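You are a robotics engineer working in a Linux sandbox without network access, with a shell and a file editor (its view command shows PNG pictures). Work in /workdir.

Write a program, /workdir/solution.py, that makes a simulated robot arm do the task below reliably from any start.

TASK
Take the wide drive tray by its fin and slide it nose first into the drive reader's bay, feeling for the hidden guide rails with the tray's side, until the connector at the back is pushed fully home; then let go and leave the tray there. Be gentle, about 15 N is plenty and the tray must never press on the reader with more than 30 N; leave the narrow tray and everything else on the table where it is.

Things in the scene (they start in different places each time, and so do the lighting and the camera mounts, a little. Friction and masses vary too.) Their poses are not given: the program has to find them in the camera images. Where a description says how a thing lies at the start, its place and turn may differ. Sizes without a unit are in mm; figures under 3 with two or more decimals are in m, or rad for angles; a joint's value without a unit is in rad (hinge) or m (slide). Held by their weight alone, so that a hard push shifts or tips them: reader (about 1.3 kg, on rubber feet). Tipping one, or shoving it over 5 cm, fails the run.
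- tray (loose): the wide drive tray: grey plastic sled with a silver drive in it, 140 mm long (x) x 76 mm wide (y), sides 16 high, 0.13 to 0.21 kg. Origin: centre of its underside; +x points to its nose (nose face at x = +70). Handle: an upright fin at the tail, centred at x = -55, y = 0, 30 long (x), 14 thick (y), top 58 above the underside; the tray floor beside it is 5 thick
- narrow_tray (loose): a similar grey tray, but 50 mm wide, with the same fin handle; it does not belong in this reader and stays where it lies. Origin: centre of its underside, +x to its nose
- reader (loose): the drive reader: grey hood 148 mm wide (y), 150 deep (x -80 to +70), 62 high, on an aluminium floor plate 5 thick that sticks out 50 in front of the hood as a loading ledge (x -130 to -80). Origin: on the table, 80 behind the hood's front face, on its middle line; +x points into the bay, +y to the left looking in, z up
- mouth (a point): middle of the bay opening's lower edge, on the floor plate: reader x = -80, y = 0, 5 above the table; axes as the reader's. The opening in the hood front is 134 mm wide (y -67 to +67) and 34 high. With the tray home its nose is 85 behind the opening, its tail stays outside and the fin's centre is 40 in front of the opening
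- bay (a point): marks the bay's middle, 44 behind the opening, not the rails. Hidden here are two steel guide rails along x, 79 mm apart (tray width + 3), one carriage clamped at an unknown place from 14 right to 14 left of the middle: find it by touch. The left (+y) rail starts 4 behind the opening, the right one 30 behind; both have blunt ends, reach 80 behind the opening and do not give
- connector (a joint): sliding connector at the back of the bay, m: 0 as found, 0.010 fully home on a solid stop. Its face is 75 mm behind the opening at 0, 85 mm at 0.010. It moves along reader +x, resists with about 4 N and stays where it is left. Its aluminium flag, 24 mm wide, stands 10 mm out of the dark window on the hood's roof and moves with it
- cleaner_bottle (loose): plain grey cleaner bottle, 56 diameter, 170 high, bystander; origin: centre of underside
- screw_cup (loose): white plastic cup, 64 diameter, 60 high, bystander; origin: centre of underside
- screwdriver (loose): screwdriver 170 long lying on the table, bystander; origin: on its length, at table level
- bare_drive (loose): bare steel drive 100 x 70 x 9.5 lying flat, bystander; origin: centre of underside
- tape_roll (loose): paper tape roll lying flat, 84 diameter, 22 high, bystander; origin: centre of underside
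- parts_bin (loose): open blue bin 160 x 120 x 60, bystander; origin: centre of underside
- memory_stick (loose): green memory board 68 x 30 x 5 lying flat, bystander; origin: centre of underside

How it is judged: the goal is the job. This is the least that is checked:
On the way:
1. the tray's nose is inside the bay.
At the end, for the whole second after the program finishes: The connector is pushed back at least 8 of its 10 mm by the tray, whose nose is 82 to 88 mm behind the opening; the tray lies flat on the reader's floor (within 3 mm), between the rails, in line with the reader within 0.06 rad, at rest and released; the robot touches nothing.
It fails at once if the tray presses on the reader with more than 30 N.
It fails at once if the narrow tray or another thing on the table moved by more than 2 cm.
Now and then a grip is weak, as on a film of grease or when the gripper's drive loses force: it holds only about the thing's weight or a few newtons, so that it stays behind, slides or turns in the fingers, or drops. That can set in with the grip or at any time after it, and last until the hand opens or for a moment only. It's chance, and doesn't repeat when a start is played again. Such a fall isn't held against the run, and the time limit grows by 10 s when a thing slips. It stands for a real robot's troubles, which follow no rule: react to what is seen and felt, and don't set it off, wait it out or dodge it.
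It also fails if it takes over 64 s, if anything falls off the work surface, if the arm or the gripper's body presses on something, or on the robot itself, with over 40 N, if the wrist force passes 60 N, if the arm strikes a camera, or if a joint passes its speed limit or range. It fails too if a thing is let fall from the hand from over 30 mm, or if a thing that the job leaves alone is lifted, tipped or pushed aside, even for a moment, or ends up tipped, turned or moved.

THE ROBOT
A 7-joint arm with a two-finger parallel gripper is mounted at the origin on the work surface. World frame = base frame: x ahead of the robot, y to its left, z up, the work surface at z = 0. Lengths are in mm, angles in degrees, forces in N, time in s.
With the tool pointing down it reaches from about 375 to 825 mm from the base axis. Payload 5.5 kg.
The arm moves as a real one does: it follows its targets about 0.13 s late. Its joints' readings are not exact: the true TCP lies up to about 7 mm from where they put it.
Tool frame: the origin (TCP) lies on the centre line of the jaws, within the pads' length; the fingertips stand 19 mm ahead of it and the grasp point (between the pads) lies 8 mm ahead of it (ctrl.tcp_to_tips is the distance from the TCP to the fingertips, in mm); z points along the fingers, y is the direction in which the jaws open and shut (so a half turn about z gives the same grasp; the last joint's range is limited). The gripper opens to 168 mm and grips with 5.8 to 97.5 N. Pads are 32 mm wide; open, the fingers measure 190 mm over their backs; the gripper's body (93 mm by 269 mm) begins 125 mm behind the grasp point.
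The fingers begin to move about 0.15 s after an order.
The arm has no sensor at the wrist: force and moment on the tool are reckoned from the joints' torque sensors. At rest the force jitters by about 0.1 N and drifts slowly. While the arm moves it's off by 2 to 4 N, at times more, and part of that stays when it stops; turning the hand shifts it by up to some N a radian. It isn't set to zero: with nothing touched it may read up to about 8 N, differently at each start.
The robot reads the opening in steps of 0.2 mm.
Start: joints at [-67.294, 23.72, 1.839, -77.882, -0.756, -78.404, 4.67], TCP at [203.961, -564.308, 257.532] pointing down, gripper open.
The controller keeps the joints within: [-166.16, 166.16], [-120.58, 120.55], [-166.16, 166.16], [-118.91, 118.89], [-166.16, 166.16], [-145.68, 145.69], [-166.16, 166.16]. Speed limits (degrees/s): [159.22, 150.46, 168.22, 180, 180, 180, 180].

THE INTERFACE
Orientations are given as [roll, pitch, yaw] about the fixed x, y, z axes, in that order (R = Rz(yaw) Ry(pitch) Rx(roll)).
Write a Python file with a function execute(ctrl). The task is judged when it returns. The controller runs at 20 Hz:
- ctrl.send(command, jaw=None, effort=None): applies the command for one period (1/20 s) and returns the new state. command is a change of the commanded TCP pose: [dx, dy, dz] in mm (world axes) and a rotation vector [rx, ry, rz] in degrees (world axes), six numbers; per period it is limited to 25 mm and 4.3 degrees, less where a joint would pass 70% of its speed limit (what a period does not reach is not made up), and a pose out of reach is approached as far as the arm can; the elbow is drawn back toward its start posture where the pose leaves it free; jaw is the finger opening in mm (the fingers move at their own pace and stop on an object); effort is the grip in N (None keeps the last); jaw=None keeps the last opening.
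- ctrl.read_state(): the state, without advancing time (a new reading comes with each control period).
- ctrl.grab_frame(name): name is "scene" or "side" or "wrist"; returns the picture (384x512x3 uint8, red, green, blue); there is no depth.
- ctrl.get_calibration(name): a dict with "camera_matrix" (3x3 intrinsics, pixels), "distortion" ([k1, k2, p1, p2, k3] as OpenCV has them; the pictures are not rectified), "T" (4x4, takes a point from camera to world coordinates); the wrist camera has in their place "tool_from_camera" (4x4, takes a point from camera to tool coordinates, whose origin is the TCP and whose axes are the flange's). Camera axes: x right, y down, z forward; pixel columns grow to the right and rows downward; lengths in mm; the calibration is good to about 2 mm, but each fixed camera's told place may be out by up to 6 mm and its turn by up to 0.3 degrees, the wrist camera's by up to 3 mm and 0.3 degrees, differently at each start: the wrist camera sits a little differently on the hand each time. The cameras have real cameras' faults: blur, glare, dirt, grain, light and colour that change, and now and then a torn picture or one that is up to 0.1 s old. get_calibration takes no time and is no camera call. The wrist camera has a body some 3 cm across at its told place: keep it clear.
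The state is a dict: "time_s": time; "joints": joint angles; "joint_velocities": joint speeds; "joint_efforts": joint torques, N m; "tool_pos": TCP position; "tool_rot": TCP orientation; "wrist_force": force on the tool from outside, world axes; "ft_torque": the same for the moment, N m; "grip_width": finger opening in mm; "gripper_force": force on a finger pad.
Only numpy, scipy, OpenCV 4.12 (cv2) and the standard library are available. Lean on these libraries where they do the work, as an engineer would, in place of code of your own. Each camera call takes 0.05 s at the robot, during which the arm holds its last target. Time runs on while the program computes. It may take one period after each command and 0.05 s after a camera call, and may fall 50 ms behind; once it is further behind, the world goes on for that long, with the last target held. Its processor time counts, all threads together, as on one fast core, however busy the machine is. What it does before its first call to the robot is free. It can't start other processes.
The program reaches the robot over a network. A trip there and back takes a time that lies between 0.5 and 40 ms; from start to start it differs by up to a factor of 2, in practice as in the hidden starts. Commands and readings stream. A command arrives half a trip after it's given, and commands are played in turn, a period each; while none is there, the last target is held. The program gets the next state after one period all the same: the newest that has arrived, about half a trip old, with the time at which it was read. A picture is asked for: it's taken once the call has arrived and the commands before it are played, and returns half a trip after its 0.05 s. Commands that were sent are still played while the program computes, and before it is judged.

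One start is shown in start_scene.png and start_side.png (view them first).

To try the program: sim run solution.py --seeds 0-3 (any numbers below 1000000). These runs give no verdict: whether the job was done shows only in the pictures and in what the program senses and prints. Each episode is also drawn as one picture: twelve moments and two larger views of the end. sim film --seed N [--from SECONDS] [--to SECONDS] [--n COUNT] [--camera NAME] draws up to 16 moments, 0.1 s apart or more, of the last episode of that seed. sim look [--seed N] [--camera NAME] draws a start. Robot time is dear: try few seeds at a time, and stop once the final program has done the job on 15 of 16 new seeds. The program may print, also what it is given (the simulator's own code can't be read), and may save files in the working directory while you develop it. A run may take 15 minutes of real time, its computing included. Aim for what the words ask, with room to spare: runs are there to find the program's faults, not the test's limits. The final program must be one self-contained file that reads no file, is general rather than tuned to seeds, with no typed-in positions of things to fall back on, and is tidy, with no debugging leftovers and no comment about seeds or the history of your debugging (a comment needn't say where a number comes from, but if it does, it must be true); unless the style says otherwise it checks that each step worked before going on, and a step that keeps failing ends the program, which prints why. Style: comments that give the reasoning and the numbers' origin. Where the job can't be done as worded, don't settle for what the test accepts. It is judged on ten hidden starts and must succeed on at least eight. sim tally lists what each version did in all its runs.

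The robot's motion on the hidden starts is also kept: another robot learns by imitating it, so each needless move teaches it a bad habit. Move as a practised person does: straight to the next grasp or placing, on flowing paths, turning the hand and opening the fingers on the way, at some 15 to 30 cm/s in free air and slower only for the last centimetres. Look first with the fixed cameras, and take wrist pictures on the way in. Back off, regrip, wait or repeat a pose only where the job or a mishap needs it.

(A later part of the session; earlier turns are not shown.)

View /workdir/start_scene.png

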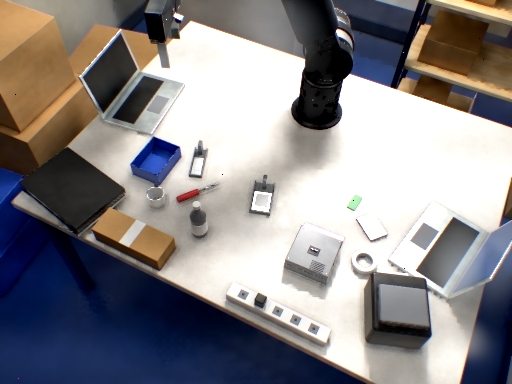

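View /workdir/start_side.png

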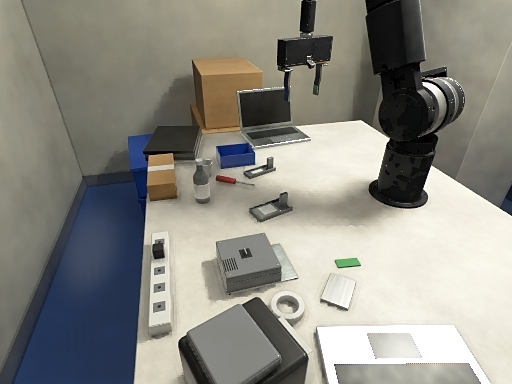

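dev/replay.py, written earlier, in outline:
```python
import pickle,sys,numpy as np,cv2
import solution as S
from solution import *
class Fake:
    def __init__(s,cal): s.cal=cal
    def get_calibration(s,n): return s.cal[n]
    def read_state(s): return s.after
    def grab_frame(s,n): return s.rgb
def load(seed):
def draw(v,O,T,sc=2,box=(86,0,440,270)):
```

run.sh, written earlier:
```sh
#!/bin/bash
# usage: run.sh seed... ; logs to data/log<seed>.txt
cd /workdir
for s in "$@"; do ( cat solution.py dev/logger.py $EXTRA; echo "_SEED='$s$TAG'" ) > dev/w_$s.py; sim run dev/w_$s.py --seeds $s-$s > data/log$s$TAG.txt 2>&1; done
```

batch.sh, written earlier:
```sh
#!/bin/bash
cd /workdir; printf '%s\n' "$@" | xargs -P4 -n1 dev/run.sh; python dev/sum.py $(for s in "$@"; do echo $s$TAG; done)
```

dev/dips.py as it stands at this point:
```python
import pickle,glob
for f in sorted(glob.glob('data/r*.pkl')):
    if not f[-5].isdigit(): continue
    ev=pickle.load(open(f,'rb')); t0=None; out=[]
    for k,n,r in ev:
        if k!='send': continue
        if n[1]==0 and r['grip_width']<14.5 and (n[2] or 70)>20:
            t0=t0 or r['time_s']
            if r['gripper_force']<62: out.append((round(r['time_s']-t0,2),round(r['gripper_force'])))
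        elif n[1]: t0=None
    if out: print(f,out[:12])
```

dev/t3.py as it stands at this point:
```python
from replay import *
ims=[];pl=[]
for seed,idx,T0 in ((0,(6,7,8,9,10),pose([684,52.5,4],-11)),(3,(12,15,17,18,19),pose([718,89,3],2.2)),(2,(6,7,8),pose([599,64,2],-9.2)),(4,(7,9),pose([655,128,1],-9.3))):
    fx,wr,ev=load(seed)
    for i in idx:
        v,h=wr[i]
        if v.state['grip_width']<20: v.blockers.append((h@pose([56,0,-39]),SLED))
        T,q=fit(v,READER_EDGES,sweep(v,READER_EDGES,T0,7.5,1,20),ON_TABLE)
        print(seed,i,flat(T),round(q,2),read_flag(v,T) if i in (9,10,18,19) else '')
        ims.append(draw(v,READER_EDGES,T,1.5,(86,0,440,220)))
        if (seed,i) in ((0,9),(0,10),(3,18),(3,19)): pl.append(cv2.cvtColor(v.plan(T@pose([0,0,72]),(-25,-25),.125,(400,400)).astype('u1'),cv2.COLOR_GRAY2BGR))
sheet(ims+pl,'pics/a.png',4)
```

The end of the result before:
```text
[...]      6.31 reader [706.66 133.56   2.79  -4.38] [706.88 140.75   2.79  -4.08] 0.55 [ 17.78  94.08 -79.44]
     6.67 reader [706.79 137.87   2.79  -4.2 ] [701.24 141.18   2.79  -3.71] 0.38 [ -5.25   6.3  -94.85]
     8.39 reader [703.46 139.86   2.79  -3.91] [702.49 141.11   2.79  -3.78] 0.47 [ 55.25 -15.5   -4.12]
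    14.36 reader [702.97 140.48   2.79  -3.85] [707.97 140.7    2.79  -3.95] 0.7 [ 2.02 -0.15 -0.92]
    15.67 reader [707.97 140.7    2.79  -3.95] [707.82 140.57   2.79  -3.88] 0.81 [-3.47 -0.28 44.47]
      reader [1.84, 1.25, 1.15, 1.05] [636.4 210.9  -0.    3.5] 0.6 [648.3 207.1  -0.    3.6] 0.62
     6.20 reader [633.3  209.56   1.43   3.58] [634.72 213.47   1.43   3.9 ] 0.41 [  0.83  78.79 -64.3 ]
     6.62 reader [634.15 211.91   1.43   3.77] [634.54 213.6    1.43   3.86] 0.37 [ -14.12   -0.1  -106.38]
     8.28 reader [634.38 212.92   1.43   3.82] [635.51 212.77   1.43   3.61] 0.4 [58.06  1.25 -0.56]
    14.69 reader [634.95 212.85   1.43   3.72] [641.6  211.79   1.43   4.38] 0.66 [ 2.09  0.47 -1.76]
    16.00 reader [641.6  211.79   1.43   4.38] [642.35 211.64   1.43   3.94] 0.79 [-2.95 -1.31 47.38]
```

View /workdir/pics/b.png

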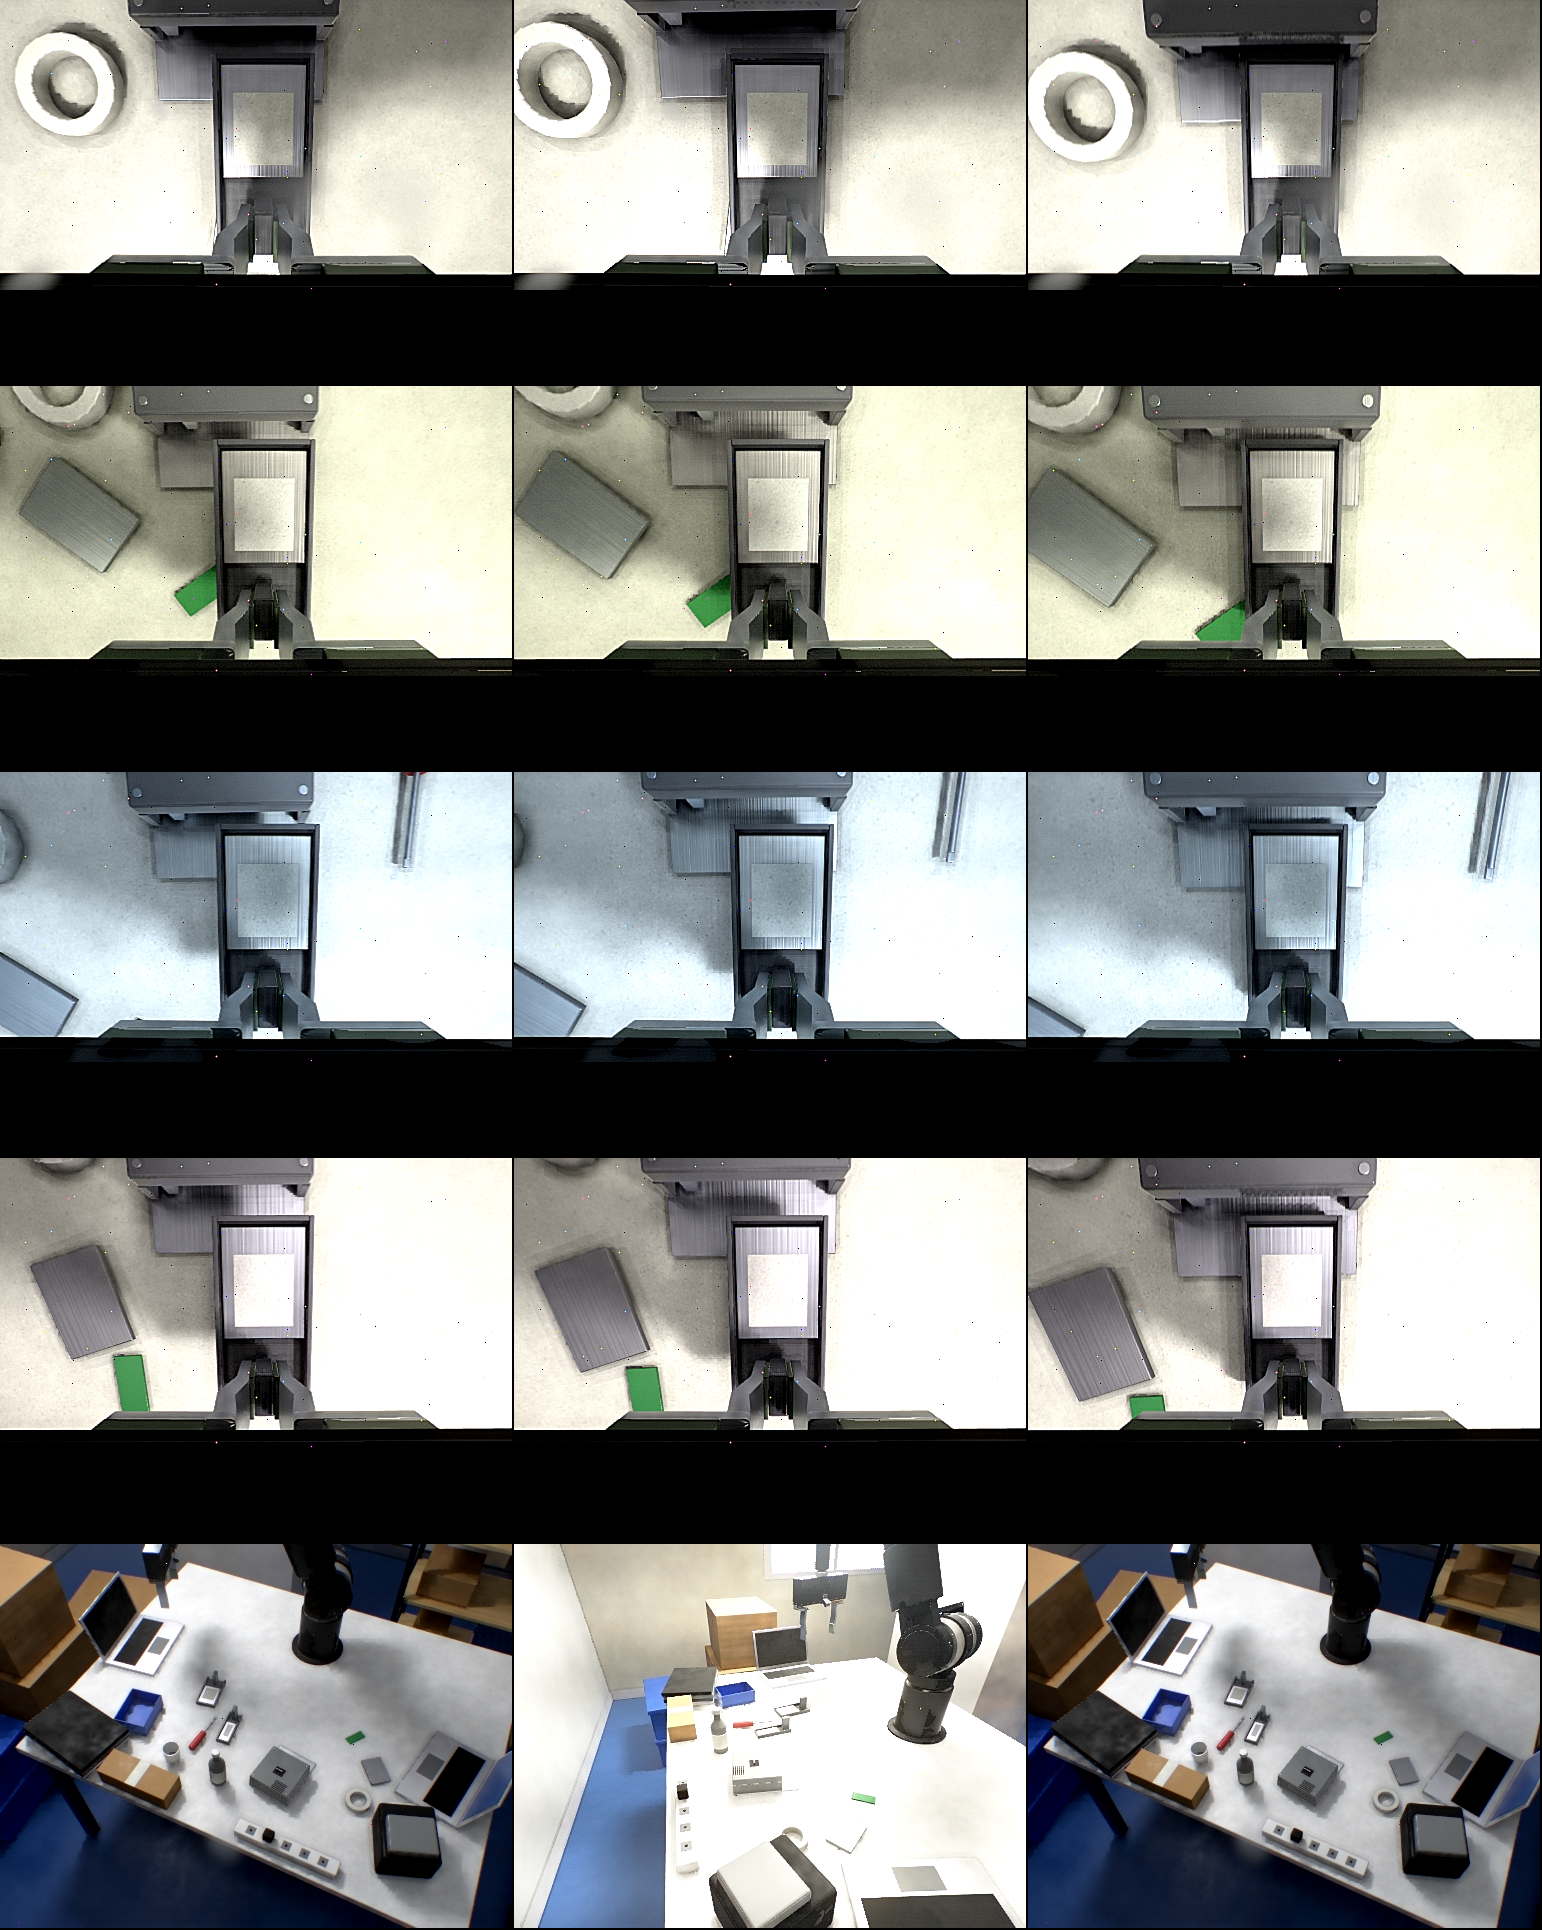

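```bash
cd /workdir; cat > dev/grab2.py <<'E'
import pickle, hashlib
def execute(ctrl):
    d={n:(ctrl.grab_frame(n),ctrl.get_calibration(n)) for n in ('scene','side')}
    k=hashlib.md5(d['scene'][1]['T'].tobytes()).hexdigest()[:6]; print(k)
    pickle.dump(d,open('/workdir/data/s_%s.pkl'%k,'wb'))
E
for r in 200-208 209-217 218-226 227-235; do sim run dev/grab2.py --seeds $r > data/grab_$r.txt & done; wait
cat > dev/sv.py <<'E'
from replay import *
import glob,re,io,contextlib
def views():
    out={}
    for f in glob.glob('data/grab_*.txt'):
        for seed,k in re.findall(r'seed (\d+): ran.*?printed:\s+(\w+)',open(f).read(),re.S):
            d=pickle.load(open(f'data/s_{k}.pkl','rb')); out[int(seed)]=[(d[n][0],d[n][1]) for n in ('scene','side')]
    for f in glob.glob('data/r*.pkl'):
        if f[-5].isdigit():
            ev=pickle.load(open(f,'rb')); cal={n:r for k,n,r in ev if k=='cal'}; out[int(f[6:-4])]=[([r for k,m,r in ev if k=='pic' and m==n][0],cal[n]) for n in ('scene','side')]
    return dict(sorted(out.items()))
if __name__=='__main__':
    V=views(); pickle.dump(V,open('data/views.pkl','wb')); ims=[]
    for seed,((a,ca),(b,cb)) in V.items():
        sc,sd=View(a,ca,ca['T']),View(b,cb,cb['T'])
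        with contextlib.redirect_stdout(io.StringIO()): R=find_reader(sc,sd,OUTWARD)
        if R is None: print(seed,'no reader'); continue
        und=cv2.undistort(a[...,::-1].copy(),ca['camera_matrix'],ca['distortion'])
        im=sc.plan(R@pose([0,0,5],90)@np.diag([1,-1,1,1]),(-130,-310),1.4,(186,200),und)
        cv2.rectangle(im,(int((130-58.5)/1.4),int((310-242)/1.4)),(int((130+17.5)/1.4),int((310-130)/1.4)),(0,0,255)); cv2.rectangle(im,(int((130-58.5)/1.4),int((310-201)/1.4)),(int((130+54)/1.4),int((310-130)/1.4)),(0,160,255))
        cv2.putText(im,str(seed),(2,12),0,.45,(255,0,0)); ims.append(im)
    sheet(ims,'pics/a.png',10)
E
python dev/sv.py
```

View /workdir/pics/a.png

```text
200 no reader
203 no reader
```

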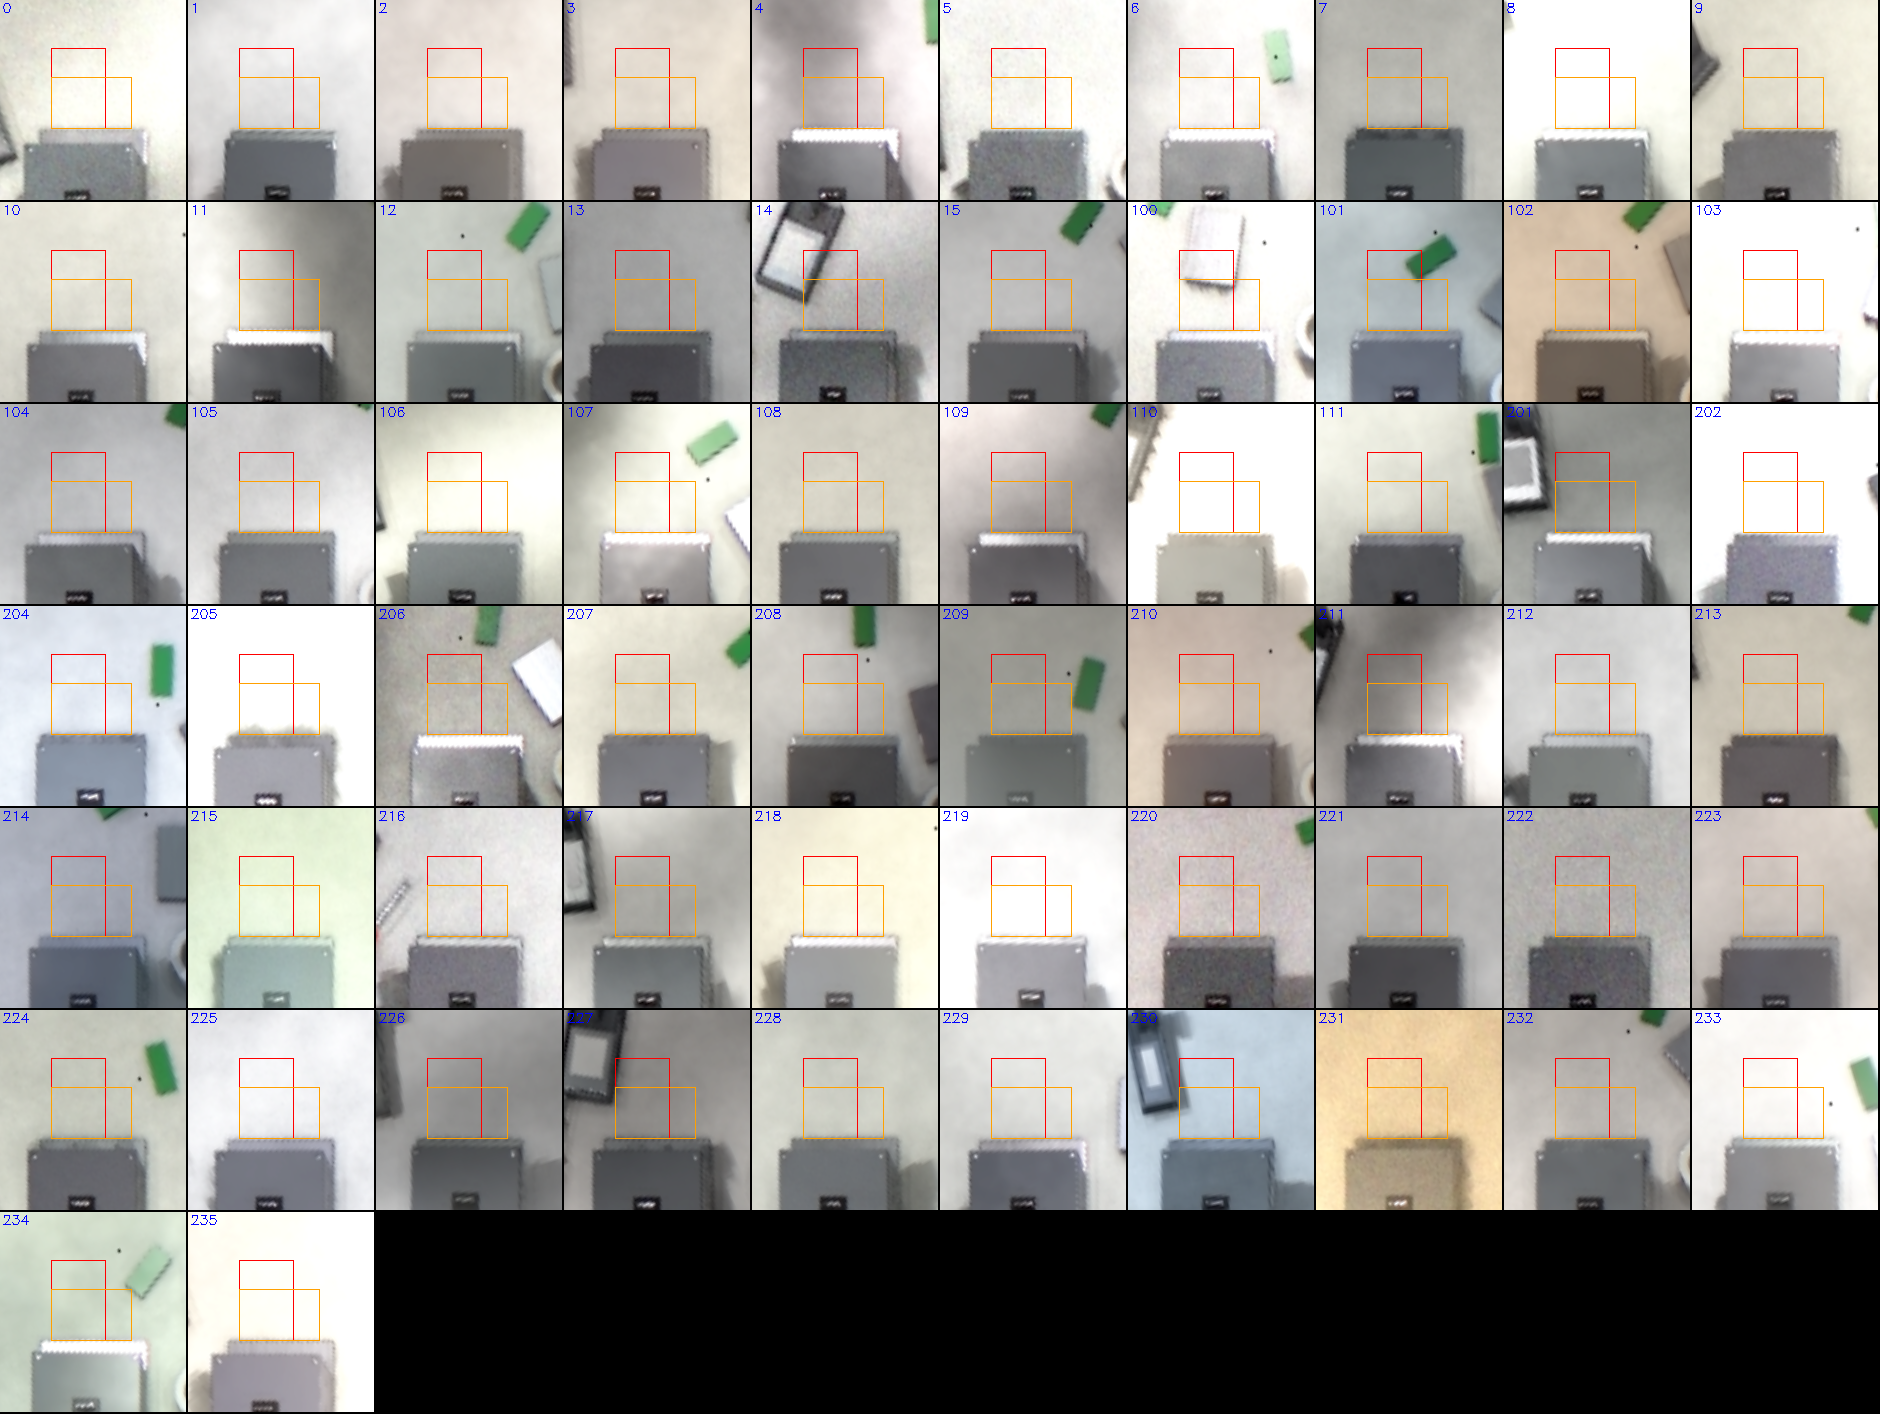

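```bash
cd /workdir && cat -n solution.py | sed -n 1,480p
```

```bash
cd /workdir && cat -n solution.py | sed -n 480,1000p
```

```bash
cd /workdir/dev && ls -la . data | head -120; cat run.sh batch.sh sv.py replay.py t7.py sum.py
```

```text
     1	"""Slide the wide drive tray into the reader, finding the hidden rails by touch.
     2	
     3	Lengths are in mm, angles in degrees, forces in N. Poses are 4x4 matrices. The
     4	"hand" frame is the tool frame turned so that z points up; its x axis points to
     5	the wrist camera's side, which is where the tray's nose is held.
     6	"""
     7	from collections import namedtuple
     8	from copy import copy
     9	
    10	import cv2
    11	import numpy as np
    12	from scipy.spatial.transform import Rotation
    13	
    14	cv2.setNumThreads(1)  # processor time of all threads counts against the clock
    15	
    16	PERIOD, LAG = 0.05, 0.13  # s: the control period, and how late the arm follows
    17	
    18	# Sizes from the task description.
    19	FIN_X, FIN_THICKNESS, NOSE_X = -55.0, 14.0, 70.0
    20	MOUTH_X, FLOOR_Z, ROOF_Z = -80.0, 5.0, 62.0
    21	RIGHT_RAIL_DEPTH, CONNECTOR_DEPTH, HOME_DEPTH = 30.0, 75.0, 85.0
    22	STROKE = HOME_DEPTH - CONNECTOR_DEPTH
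    23	
    24	# "Depth" is how far the nose is behind the opening; y is along the reader's own y axis.
    25	GRASP_Z = 39.0       # TCP over the tray's underside: the fingertips stay 4 above its sides
    26	PAD_Z = GRASP_Z - 8  # the grasp point, about which a slipping tray swings
    27	LOOK_Z = 165.0       # TCP height from which the wrist camera searches after a mishap
    28	OPENING = 42.0       # 14 of room on each side of the fin
    29	FIRM, SOFT = 70.0, 6.0  # grips: one holds the tray level, in the other it yields to the floor
    30	CARRY_LIFT = 78.0    # clears the hood (62), the other tray's fin (58), the cup and the bin (60)
    31	LAY_BY_DEPTH = -62.0  # on the table, just short of the 50 mm ledge
    32	LEDGE_DEPTH = -22.0  # nose over the ledge and well clear of the hood
    33	FEEL_DEPTH = 19.0    # beside the left rail (from 4), short of the right one (from 30)
    34	# The tray's centre must enter between y = -29 (the opening's side, -67 + 38) and
    35	# y = -12.5 (the left rail at its rightmost, -14 + 39.5 - 38), and meets that rail by +15.5.
    36	ENTRY_Y, LAST_Y = -20.5, 21.0
    37	# The arm is very stiff vertically and a tray pushed while it bears on the floor digs in,
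    38	# so it rides above the floor by more than the arm's wobble and the tray's tilt add up to.
    39	HOVER = 5.0
    40	
    41	
    42	class Failure(Exception):
    43	    """The job cannot go on."""
    44	
    45	
    46	class Mishap(Exception):
    47	    """A step went wrong in a way that a fresh grasp may put right."""
    48	
    49	
    50	# ---------------------------------------------------------------- geometry
    51	
    52	def pose(xyz, yaw=0.0):
    53	    T = np.eye(4)
    54	    T[:3, :3] = Rotation.from_euler("z", yaw, degrees=True).as_matrix()
    55	    T[:3, 3] = xyz
    56	    return T
    57	
    58	
    59	def heading(T):
    60	    return np.degrees(np.arctan2(T[1, 0], T[0, 0]))
    61	
    62	
    63	def flat(T):
    64	    """The x, y, z and yaw of a pose."""
    65	    return np.append(T[:3, 3], heading(T))
    66	
    67	
    68	def blend(old, new, share):
    69	    """An upright pose that lies the given share of the way from old to new."""
    70	    step = share * flat(np.linalg.inv(old) @ new)
    71	    return old @ pose(step[:3], step[3])
    72	
    73	
    74	def apply(T, points):
    75	    return np.asarray(points, float) @ T[:3, :3].T + T[:3, 3]
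    76	
    77	
    78	def nudge(T, move):
    79	    """T shifted by move[:3] and turned by the rotation vector move[3:], in its own axes."""
    80	    D = np.eye(4)
    81	    D[:3, :3] = Rotation.from_rotvec(move[3:], degrees=True).as_matrix()
    82	    D[:3, 3] = move[:3]
    83	    return T @ D
    84	
    85	
    86	def rectangle(x0, x1, y0, y1, z):
    87	    return np.array([[x0, y0, z], [x1, y0, z], [x1, y1, z], [x0, y1, z]], float)
    88	
    89	
    90	def block(x0, x1, y0, y1, z0, z1):
    91	    return np.vstack([rectangle(x0, x1, y0, y1, z0), rectangle(x0, x1, y0, y1, z1)])
    92	
    93	
    94	def hidden(points, eye, T, box):
    95	    """Which points are hidden from the eye by a box (two corners) at pose T."""
    96	    inverse = np.linalg.inv(T)
    97	    eye = apply(inverse, eye)
    98	    rays = apply(inverse, points) - eye + 1e-9
    99	    # The box is shrunk a little so that it does not hide its own edges.
   100	    a = (np.add(box[0], 0.3) - eye) / rays
   101	    b = (np.add(box[1], -0.3) - eye) / rays
   102	    enters, leaves = np.minimum(a, b).max(1), np.maximum(a, b).min(1)
   103	    return (enters < leaves) & (enters < 1)
   104	
   105	
   106	# ---------------------------------------------------------------- models
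   107	# The drive, label, rim, window and vent sizes were measured in wrist pictures.
   108	
   109	# For finding a thing: convex parts with their brightness (the table's is 1), the
   110	# height of the plane it is matched in, and the template's x and y limits.
   111	Look = namedtuple("Look", "parts z limits")
   112	
   113	
   114	def tray_look(width):
   115	    h = width / 2
   116	    return Look([(block(-70, 70, -h, h, 0, 16), 0.3),
   117	                 (rectangle(-23, 62, 6 - h, h - 6, 14), 0.6),
   118	                 (rectangle(-13, 42, 15 - h, h - 15, 14), 0.95),
   119	                 (block(-70, -40, -7, 7, 16, 58), 0.3)], 14, (-92, 88, -h - 14, h + 14))
   120	
   121	
   122	WIDE, NARROW = tray_look(76), tray_look(50)
   123	WINDOW = rectangle(-16, 15, -18, 18, ROOF_Z)
   124	FLAG_FAR_EDGE = 0.6  # reader x with the connector at 0
   125	ROOF = Look([(rectangle(-80, 70, -74, 74, ROOF_Z), 0.45), (WINDOW, 0.1),
   126	             (rectangle(34, 68, 7, 53, ROOF_Z), 0.3)], ROOF_Z, (-70, 66, -62, 62))
   127	READER = Look([(rectangle(-130, -80, -74, 74, FLOOR_Z), 0.75),
   128	               (block(-80, 70, -74, 74, 0, ROOF_Z), 0.3)] + ROOF.parts,
   129	              ROOF_Z, (-104, 104, -98, 98))
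   130	
   131	
   132	class Outline:
   133	    """For measuring a pose: points along a thing's edges, and the boxes that may hide them.
   134	
   135	    Each loop is a rectangle, its contrast (+1 brighter inside, -1 darker, 0 either)
   136	    and the sides to use: r(ight, -y), f(ar, +x), l(eft, +y), n(ear, -x).
   137	    """
   138	
   139	    def __init__(self, loops, solids, spacing):
   140	        points, tangents, contrasts = [], [], []
   141	        for corners, contrast, sides in loops:
   142	            for i in map("rfln".index, sides):
   143	                side = corners[(i + 1) % 4] - corners[i]
   144	                length = np.linalg.norm(side)
   145	                for s in np.linspace(3, length - 3, int(length / spacing)):
   146	                    points.append(corners[i] + side * s / length)
   147	                    tangents.append(side / length)
   148	                    contrasts.append(contrast)
   149	        self.points, self.tangents = np.array(points), np.array(tangents)
   150	        self.contrasts, self.solids = np.array(contrasts), solids
   151	
   152	
   153	FIN = ((-70, -7, 0), (-40, 7, 58))
   154	SLED = ((-70, -40, 0), (72, 40, 16))
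   155	LINTEL = ((-80, -74, 39), (70, 74, ROOF_Z))
   156	HOOD = ((-79, -74, 0), (70, 74, ROOF_Z))
   157	TRAY_EDGES = Outline([(rectangle(-70, 70, -38, 38, 16), -1, "rfl"),
   158	                      (rectangle(-70, 70, -34, 34, 5), -1, "n"),
   159	                      (rectangle(-23, 66, -34, 34, 16), -1, "rfl"),
   160	                      (rectangle(-23, 62, -32, 32, 14), 1, "rfln"),
   161	                      (rectangle(-13, 42, -23, 23, 14), 1, "rfln")], [FIN], 5)
   162	READER_EDGES = Outline([(rectangle(-80, 70, -74, 74, ROOF_Z), 0, "rfln"),
   163	                        (rectangle(-80, 70, -74, 74, 1), -1, "rfl"),
   164	                        (rectangle(-80, 70, -66, 66, 39), 1, "n"),
   165	                        (rectangle(-130, -80, -74, 74, FLOOR_Z), 0, "rl"),
   166	                        (rectangle(-130, -80, -74, 74, FLOOR_Z), 1, "n"),
   167	                        (rectangle(-130, -80, -74, 74, 0), -1, "n"),
   168	                        (WINDOW, -1, "rfln")], [HOOD, LINTEL], 5)
   169	WINDOW_EDGES = Outline([(WINDOW, -1, "rln")], [], 1.5)  # the flag may cover the far edge
   170	
   171	
   172	# ---------------------------------------------------------------- vision
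   173	
   174	class View:
   175	    """An undistorted grey picture, the camera's pose and the boxes that block its sight."""
   176	
   177	    def __init__(self, rgb, calibration, T, blockers=()):
   178	        # Taking the brightest channel makes coloured clutter pale beside the grey parts.
   179	        gray = cv2.max(cv2.max(rgb[..., 0], rgb[..., 1]), rgb[..., 2])
   180	        K = calibration["camera_matrix"]
   181	        self.gray = cv2.undistort(gray, K, calibration["distortion"]).astype(np.float32)
   182	        self.eye = T[:3, 3]
   183	        self.P = K @ np.linalg.inv(T)[:3]
   184	        self.blockers = list(blockers)
   185	
   186	    def behind(self, frame, box):
   187	        """The same view with one more box in the way."""
   188	        view = copy(self)
   189	        view.blockers = self.blockers + [(frame, box)]
   190	        return view
   191	
   192	    def project(self, points):
   193	        q = points @ self.P[:, :3].T + self.P[:, 3]
   194	        return q[..., :2] / q[..., 2:]
   195	
   196	    def plan(self, frame, corner, step, size, image=None):
   197	        """The xy plane of a frame as seen from above; columns run along x, rows along y."""
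   198	        grid = np.array([[step, 0, corner[0]], [0, step, corner[1]], [0, 0, 0], [0, 0, 1]])
   199	        image = self.gray if image is None else image
   200	        return cv2.warpPerspective(image, self.P @ frame @ grid, size,
   201	                                   flags=cv2.INTER_LINEAR | cv2.WARP_INVERSE_MAP,
   202	                                   borderMode=cv2.BORDER_REPLICATE)
   203	
   204	
   205	def match(view, look, centre, span, yaws, step, count=1):
   206	    """The best distinct (correlation, pose) pairs for a look within span of centre."""
   207	    x0, x1, y0, y1 = look.limits
   208	    margin = int(span / step)
   209	    size = np.array([(x1 - x0) // step, (y1 - y0) // step], int)
   210	    inside = np.zeros_like(view.gray)  # only places well inside the picture count
   211	    inside[30:-30, 30:-30] = 1
   212	    found = []
   213	    for yaw in yaws:
   214	        frame = pose(np.add(centre, [0, 0, look.z]), yaw)
   215	        ray = (frame[:3, 3] - view.eye) @ frame[:3, :3]
   216	        template = np.ones(3 * size[::-1], np.float32)  # drawn 3 times too large, then shrunk
   217	        for corners, shade in look.parts:
   218	            xy = corners[:, :2] - np.outer(corners[:, 2] - look.z, ray[:2] / ray[2])
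   219	            pixels = ((xy - [x0, y0]) * 3 / step + 1).round().astype(np.int32)
   220	            cv2.fillConvexPoly(template, cv2.convexHull(pixels), shade)
   221	        template = cv2.resize(template, size, interpolation=cv2.INTER_AREA)
   222	        plan = view.plan(frame, np.array([x0, y0]) - margin * step, step, size + 2 * margin)
   223	        score = cv2.matchTemplate(plan, cv2.GaussianBlur(template, (0, 0), 0.8),
   224	                                  cv2.TM_CCOEFF_NORMED)
   225	        score *= view.plan(frame, (-margin * step,) * 2, step, score.shape[::-1], inside)
   226	        for _ in range(count):
   227	            _, best, _, at = cv2.minMaxLoc(score)
   228	            found.append((best, frame @ pose([*(np.array(at) - margin) * step, -look.z])))
   229	            cv2.circle(score, at, int(50 / step), -1, -1)
   230	    kept = []
   231	    for score, T in sorted(found, key=lambda f: -f[0]):
   232	        if all(np.linalg.norm(T[:3, 3] - other[:3, 3]) > 50 for _, other in kept):
   233	            kept.append((score, T))
   234	    return kept[:count]
   235	
   236	
   237	def probe(view, outline, T, reach):
   238	    """Edge strength across each visible outline point, in half pixels out to reach.
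   239	
   240	    Also returns how far each point moves across its edge for a nudge of the pose, and
   241	    which of the outline's points are the visible ones.
   242	    """
   243	    points = apply(T, outline.points)
   244	    uv = view.project(points)
   245	    seen = np.all((uv > 4) & (uv < np.array(view.gray.shape[::-1]) - 5), axis=1)
   246	    for frame, box in [(T, solid) for solid in outline.solids] + view.blockers:
   247	        seen &= ~hidden(points, view.eye, frame, box)
   248	    if seen.sum() < 10:
   249	        return None, None, seen
   250	    points, uv, contrast = points[seen], uv[seen], outline.contrasts[seen, None]
   251	    along = view.project(points + outline.tangents[seen] @ T[:3, :3].T) - uv
   252	    along /= np.linalg.norm(along, axis=1, keepdims=True)
   253	    inward = along[:, ::-1] * [1, -1]
   254	    depth = points @ view.P[2, :3] + view.P[2, 3]
   255	    shift = inward @ view.P[:2, :3] - np.outer((inward * uv).sum(1), view.P[2, :3])
   256	    shift = shift / depth[:, None] @ T[:3, :3]
   257	    jacobian = np.hstack([shift, np.radians(np.cross(outline.points[seen], shift))])
   258	
   259	    lines = uv[:, None] + np.arange(-reach - 1, reach + 1.1, 0.5)[:, None] * inward[:, None]
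   260	    profile = np.mean([cv2.remap(view.gray, (lines + k * along[:, None]).astype(np.float32), None,
   261	                                 cv2.INTER_LINEAR, borderMode=cv2.BORDER_REPLICATE)
   262	                       for k in (-2, -1, 0, 1, 2)], axis=0)
   263	    slope = (profile[:, 4:] - profile[:, :-4]) / (np.percentile(profile, 90) + 10)
   264	    return np.where(contrast == 0, np.abs(slope), np.maximum(slope * contrast, 0)), jacobian, seen
   265	
   266	
   267	def sweep(view, outline, T, span, turn, reach):
   268	    """The pose within span and turn of T whose outline lies on the most edges."""
   269	    strength, jacobian, _ = probe(view, outline, T, reach)
   270	    if strength is None:
   271	        return T
   272	    strength = cv2.GaussianBlur(strength / (strength + 0.1), (7, 1), 1.2)
   273	    strength[:, [0, -1]] = 0
   274	    shifts = np.arange(-span, span + 0.1, 1.5)
   275	    moves = np.reshape(np.meshgrid(shifts, shifts, 0, 0, 0, np.arange(-turn, turn + 1)), (6, -1))
   276	    columns = ((jacobian @ moves).astype(np.float32) * 2 + (2 * reach + 0.5)).astype(np.int32)
   277	    score = np.take_along_axis(strength, columns.clip(0, 4 * reach), 1).sum(0)
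   278	    score *= 1 - 0.1 * (moves[0] ** 2 + moves[1] ** 2) / span ** 2  # ties go to the nearer pose
   279	    return nudge(T, moves[:, score.argmax()])
   280	
   281	
   282	Fit = namedtuple("Fit", "pose count support weakest")
   283	
   284	
   285	def fit(view, outline, T, slack, reaches=(3, 2, 2)):
   286	    """Pull an outline onto the nearest edges; slack is the guess's spread on its six axes.
   287	
   288	    Of the count of visible points, support is the share that ends up on an edge; weakest is
   289	    that share for the worst of three groups: the left edges, the right ones and those across.
   290	    """
   291	    prior = np.diag(1 / np.square(slack))
   292	    moved = np.zeros(6)
   293	    for reach in reaches:
   294	        strength, jacobian, seen = probe(view, outline, T, reach)
   295	        if strength is None:
   296	            return Fit(T, 0, 0.0, 0.0)
   297	        offsets = np.arange(-reach, reach + 0.1, 0.5)
   298	        peak = (strength * np.exp(-0.5 * (offsets / reach) ** 2)).argmax(1).clip(1, 4 * reach - 1)
   299	        a, b, c = (strength[np.arange(len(peak)), peak + i] for i in (-1, 0, 1))
   300	        error = offsets[peak] + np.clip((c - a) / np.maximum(8 * b - 4 * (a + c), 1e-6), -0.5, 0.5)
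   301	        clarity = b ** 2 / (b ** 2 + 0.06 ** 2) * (np.abs(error) < reach - 0.3)
   302	        move = np.zeros(6)
   303	        for scale in (reach / 2, reach / 3, 0.6, 0.6):  # Cauchy weights, tightened step by step
   304	            weighted = jacobian.T * (clarity / (1 + ((error - jacobian @ move) / scale) ** 2))
   305	            move = np.linalg.solve(weighted @ jacobian + prior, weighted @ error - prior @ moved)
   306	        moved += move
   307	        T = nudge(T, move)
   308	    on_edge = clarity * (np.abs(error - jacobian @ move) < 1)
   309	    group = outline.tangents[seen, 0].round()
   310	    return Fit(T, len(error), on_edge.mean(), min(on_edge[group == g].mean() for g in set(group)))
   311	
   312	
   313	def read_flag(view, reader):
   314	    """How far the connector is pushed in, from the flag in its window; None if it is not seen."""
   315	    window = fit(view, WINDOW_EDGES, reader, (5, 5, 0.01, 0.01, 0.01, 0.01), (4, 3, 2))
   316	    step, x0 = 0.25, -8.0
   317	    plan = view.plan(window.pose @ pose([0, 0, ROOF_Z + 10]), (x0, -30), step, (96, 241))
   318	    y = np.arange(241) * step - 30
   319	    contrast = np.median(plan[np.abs(y) > 22]) - np.percentile(plan[np.abs(y) < 15], 30)
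   320	    # The flag is what makes the window's middle brighter than the strips on both sides of it.
   321	    sides = np.maximum(plan[np.abs(y - 14.5) < 1].mean(0), plan[np.abs(y + 14.5) < 1].mean(0))
   322	    excess = plan[np.abs(y) < 9].mean(0) - sides
   323	    if window.support < 0.5 or excess.max() < 0.3 * contrast:
   324	        return None
   325	    # Its far edge is used, as its front face may or may not be lit like its top.
   326	    far = np.flatnonzero(excess > 0.5 * excess.max())[-1]
   327	    return x0 + step * far - FLAG_FAR_EDGE
   328	
   329	
   330	def tray_patch(view, tray, margin=0):
   331	    """The tray's front part seen square on at 1 mm a pixel, without the broad shading."""
   332	    plan = view.plan(tray @ pose([0, 0, 15]), (-30 - margin, -37 - margin), 1,
   333	                     (100 + 2 * margin, 75 + 2 * margin))
   334	    return cv2.GaussianBlur(plan, (0, 0), 0.8) - cv2.GaussianBlur(plan, (0, 0), 3)
   335	
   336	
   337	def tray_slip(view, tray, patch):
   338	    """How the tray has left its place in the fingers: correlation, nose-down swing and shift."""
   339	    pads, margin = pose([FIN_X, 0, PAD_Z]), 5
   340	    results = []
   341	    for swing in (-6, -4, -2, -1, 0, 1, 2, *range(4, 31, 2)):
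   342	        T = nudge(tray @ pads, [0, 0, 0, 0, swing, 0]) @ np.linalg.inv(pads)
   343	        scores = cv2.matchTemplate(tray_patch(view, T, margin), patch, cv2.TM_CCOEFF_NORMED)
   344	        _, score, _, at = cv2.minMaxLoc(scores)
   345	        results.append((score, swing, np.hypot(at[0] - margin, at[1] - margin)))
   346	    return max(results)
   347	
   348	
   349	# Slack of a fit on x, y, z and about x, y, z.
   350	FLAT = (10, 10, 0.01, 0.01, 0.01, 5)
   351	ANY_HEIGHT = (10, 10, 1.5, 0.01, 0.01, 5)  # the arm's idea of its height is some mm out
   352	ANY_TILT = (10, 10, 10, 8, 8, 5)
   353	WORK_CENTRE, WORK_SPAN = (550, 0, 0), 480  # a square that covers the reach ahead of the robot
   354	OUTWARD, ALL_ROUND = np.arange(-40, 41, 10), np.arange(-180, 180, 10)
   355	
   356	
   357	def find_tray(scene, side, yaws):
   358	    """The wide tray's pose: the best place at which it matches better than the narrow one."""
   359	    best, best_score = None, 0.6
   360	    for _, rough in match(scene, WIDE, WORK_CENTRE, WORK_SPAN, yaws, 4, 3):
   361	        T = match(scene, WIDE, rough[:3, 3], 12, heading(rough) + np.arange(-9, 10, 3), 2)[0][1]
   362	        # The side camera counts less: it looks from low down, so things hide each other.
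   363	        wide, narrow = (sum(share * match(view, look, T[:3, 3], 20, [heading(T)], 2)[0][0]
   364	                            for view, share in ((scene, 2 / 3), (side, 1 / 3)))
   365	                        for look in (WIDE, NARROW))
   366	        print("  tray cand", flat(T).round(), round(wide, 2), round(narrow, 2))  #DBG
   367	        if wide > max(best_score, narrow):
   368	            best, best_score = T, wide
   369	    return best
   370	
   371	
   372	def find_reader(scene, side, yaws):
   373	    """The reader's pose; the window and vent on its roof tell it from other grey boxes."""
   374	    candidates = []
   375	    for score, rough in match(scene, READER, WORK_CENTRE, WORK_SPAN, yaws, 4, 4):
   376	        roof, T = match(scene, ROOF, rough[:3, 3], 24, heading(rough) + np.arange(-24, 25, 4), 3)[0]
   377	        candidates.append((score + roof, T))
   378	    T = max(candidates, key=lambda c: c[0])[1]
   379	    first = fit(scene, READER_EDGES, sweep(scene, READER_EDGES, T, 6, 8, 8), FLAT)
   380	    second = fit(side, READER_EDGES, sweep(side, READER_EDGES, first.pose, 21, 2, 12), FLAT)
   381	    print("  reader", [round(c[0], 2) for c in candidates], flat(first.pose).round(1), round(first.support, 2), flat(second.pose).round(1), round(second.support, 2))  #DBG
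   382	    if first.support < 0.35:
   383	        return None
   384	    # The place is the scene camera's alone, so that it shares that camera's error with the tray.
   385	    return blend(first.pose, pose(first.pose[:3, 3], heading(second.pose)), 0.5 * (second.support > 0.5))
   386	
   387	
   388	# ---------------------------------------------------------------- the robot
   389	
   390	FLIP = np.diag([1.0, -1.0, -1.0, 1.0])  # tool frame <-> hand frame
   391	
   392	
   393	def hand_pose(state):
   394	    T = pose(state["tool_pos"])
   395	    T[:3, :3] = Rotation.from_euler("xyz", state["tool_rot"], degrees=True).as_matrix()
   396	    return T @ FLIP
   397	
   398	
   399	def plan_path(start, corners, goal, radius, limit):
   400	    """Targets (x, y, z, yaw), one per period, on a polyline with rounded corners.
   401	
   402	    limit(distance left) gives the speed limit along the way.
   403	    """
   404	    knots = np.array([start[:3], *corners, goal[:3]], float)
   405	    points = [knots[:1]]
   406	    u = np.linspace(0, 1, 30)[:, None]
   407	    for i in range(1, len(knots) - 1):
   408	        ends = []
   409	        for j in (i - 1, i + 1):
   410	            leg = knots[j] - knots[i]
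   411	            share = 1.0 if j in (0, len(knots) - 1) else 0.5
   412	            ends.append(knots[i] + leg * min(share, radius / max(np.linalg.norm(leg), 1e-6)))
   413	        points.append((1 - u) ** 2 * ends[0] + 2 * u * (1 - u) * knots[i] + u ** 2 * ends[1])
   414	    points = np.vstack(points + [knots[-1:]])
   415	    arc = np.append(0, np.cumsum(np.linalg.norm(np.diff(points, axis=0), axis=1) + 1e-6))
   416	    s = np.linspace(0, arc[-1], int(arc[-1]) + 5)
   417	    ds = s[1]
   418	    points = np.column_stack([np.interp(s, arc, axis) for axis in points.T])
   419	    # The hand turns while it covers the horizontal distance, so it is square for the descent.
   420	    level = np.append(0, np.cumsum(np.linalg.norm(np.diff(points[:, :2], axis=0), axis=1) + 0.02 * ds))
   421	    u = level / level[-1]
   422	    yaw = start[3] + (goal[3] - start[3]) * u * u * (3 - 2 * u)
   423	
   424	    accel, turn_rate = 700.0, 60.0
   425	    bend = np.linalg.norm(np.gradient(np.gradient(points, ds, axis=0), ds, axis=0), axis=1)
   426	    speed = np.minimum(np.sqrt(accel / (bend + 1e-9)), turn_rate / (np.abs(np.gradient(yaw, ds)) + 1e-9))
   427	    speed = np.minimum(speed, limit(s[-1] - s))
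   428	    speed[[0, -1]] = 0
   429	    ramp = 2 * accel * s
   430	    squared = np.minimum(np.minimum.accumulate(speed ** 2 - ramp) + ramp,
   431	                         np.minimum.accumulate((speed ** 2 + ramp)[::-1])[::-1] - ramp)
   432	    speed = np.sqrt(squared.clip(0))
   433	    t = np.append(0, np.cumsum(2 * ds / (speed[1:] + speed[:-1])))
   434	    ticks = np.arange(PERIOD, t[-1] + PERIOD, PERIOD)
   435	    return np.column_stack([np.interp(ticks, t, axis) for axis in (*points.T, yaw)])
   436	
   437	
   438	class Robot:
   439	    """The arm with its hand upright, commanded by absolute (x, y, z, yaw) targets."""
   440	
   441	    def __init__(self, ctrl):
   442	        self.ctrl = ctrl
   443	        self.calibration = {name: ctrl.get_calibration(name) for name in ("scene", "side", "wrist")}
   444	        self.states = [ctrl.read_state()]
   445	        self.target = flat(self.hand)
   446	        self.goal = self.target.copy()
   447	        self.jaw = self.effort = None
   448	
   449	    @property
   450	    def state(self):
   451	        return self.states[-1]
   452	
   453	    @property
   454	    def hand(self):
   455	        return hand_pose(self.state)
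   456	
   457	    @property
   458	    def velocity(self):
   459	        old, new = self.states[max(-3, -len(self.states))], self.state
   460	        return (new["tool_pos"] - old["tool_pos"]) / max(new["time_s"] - old["time_s"], PERIOD)
   461	
   462	    def step(self, target):
   463	        move = target - self.target
   464	        # Kept within what the controller does in a period, so that self.target stays true.
   465	        move /= max(1, np.linalg.norm(move[:3]) / 20, abs(move[3]) / 4)
   466	        self.target = self.target + move
   467	        self.states.append(self.ctrl.send([*move[:3], 0, 0, move[3]], self.jaw, self.effort))
   468	
   469	    def hold(self, periods):
   470	        for _ in range(periods):
   471	            self.step(self.target)
   472	
   473	    def travel(self, corners, goal, radius, limit):
   474	        """Follow a path, yielding each period; changes to self.goal are blended in."""
   475	        self.goal = np.array(goal, float)
   476	        path = plan_path(self.target, corners, self.goal, radius, limit)
   477	        rough, smooth = np.zeros(4), np.zeros(4)
   478	        i = 0
   479	        while i < len(path) or np.abs(self.goal - self.target).max() > 0.3:
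   480	            rough += 0.45 * (self.goal - path[-1] - rough)
```

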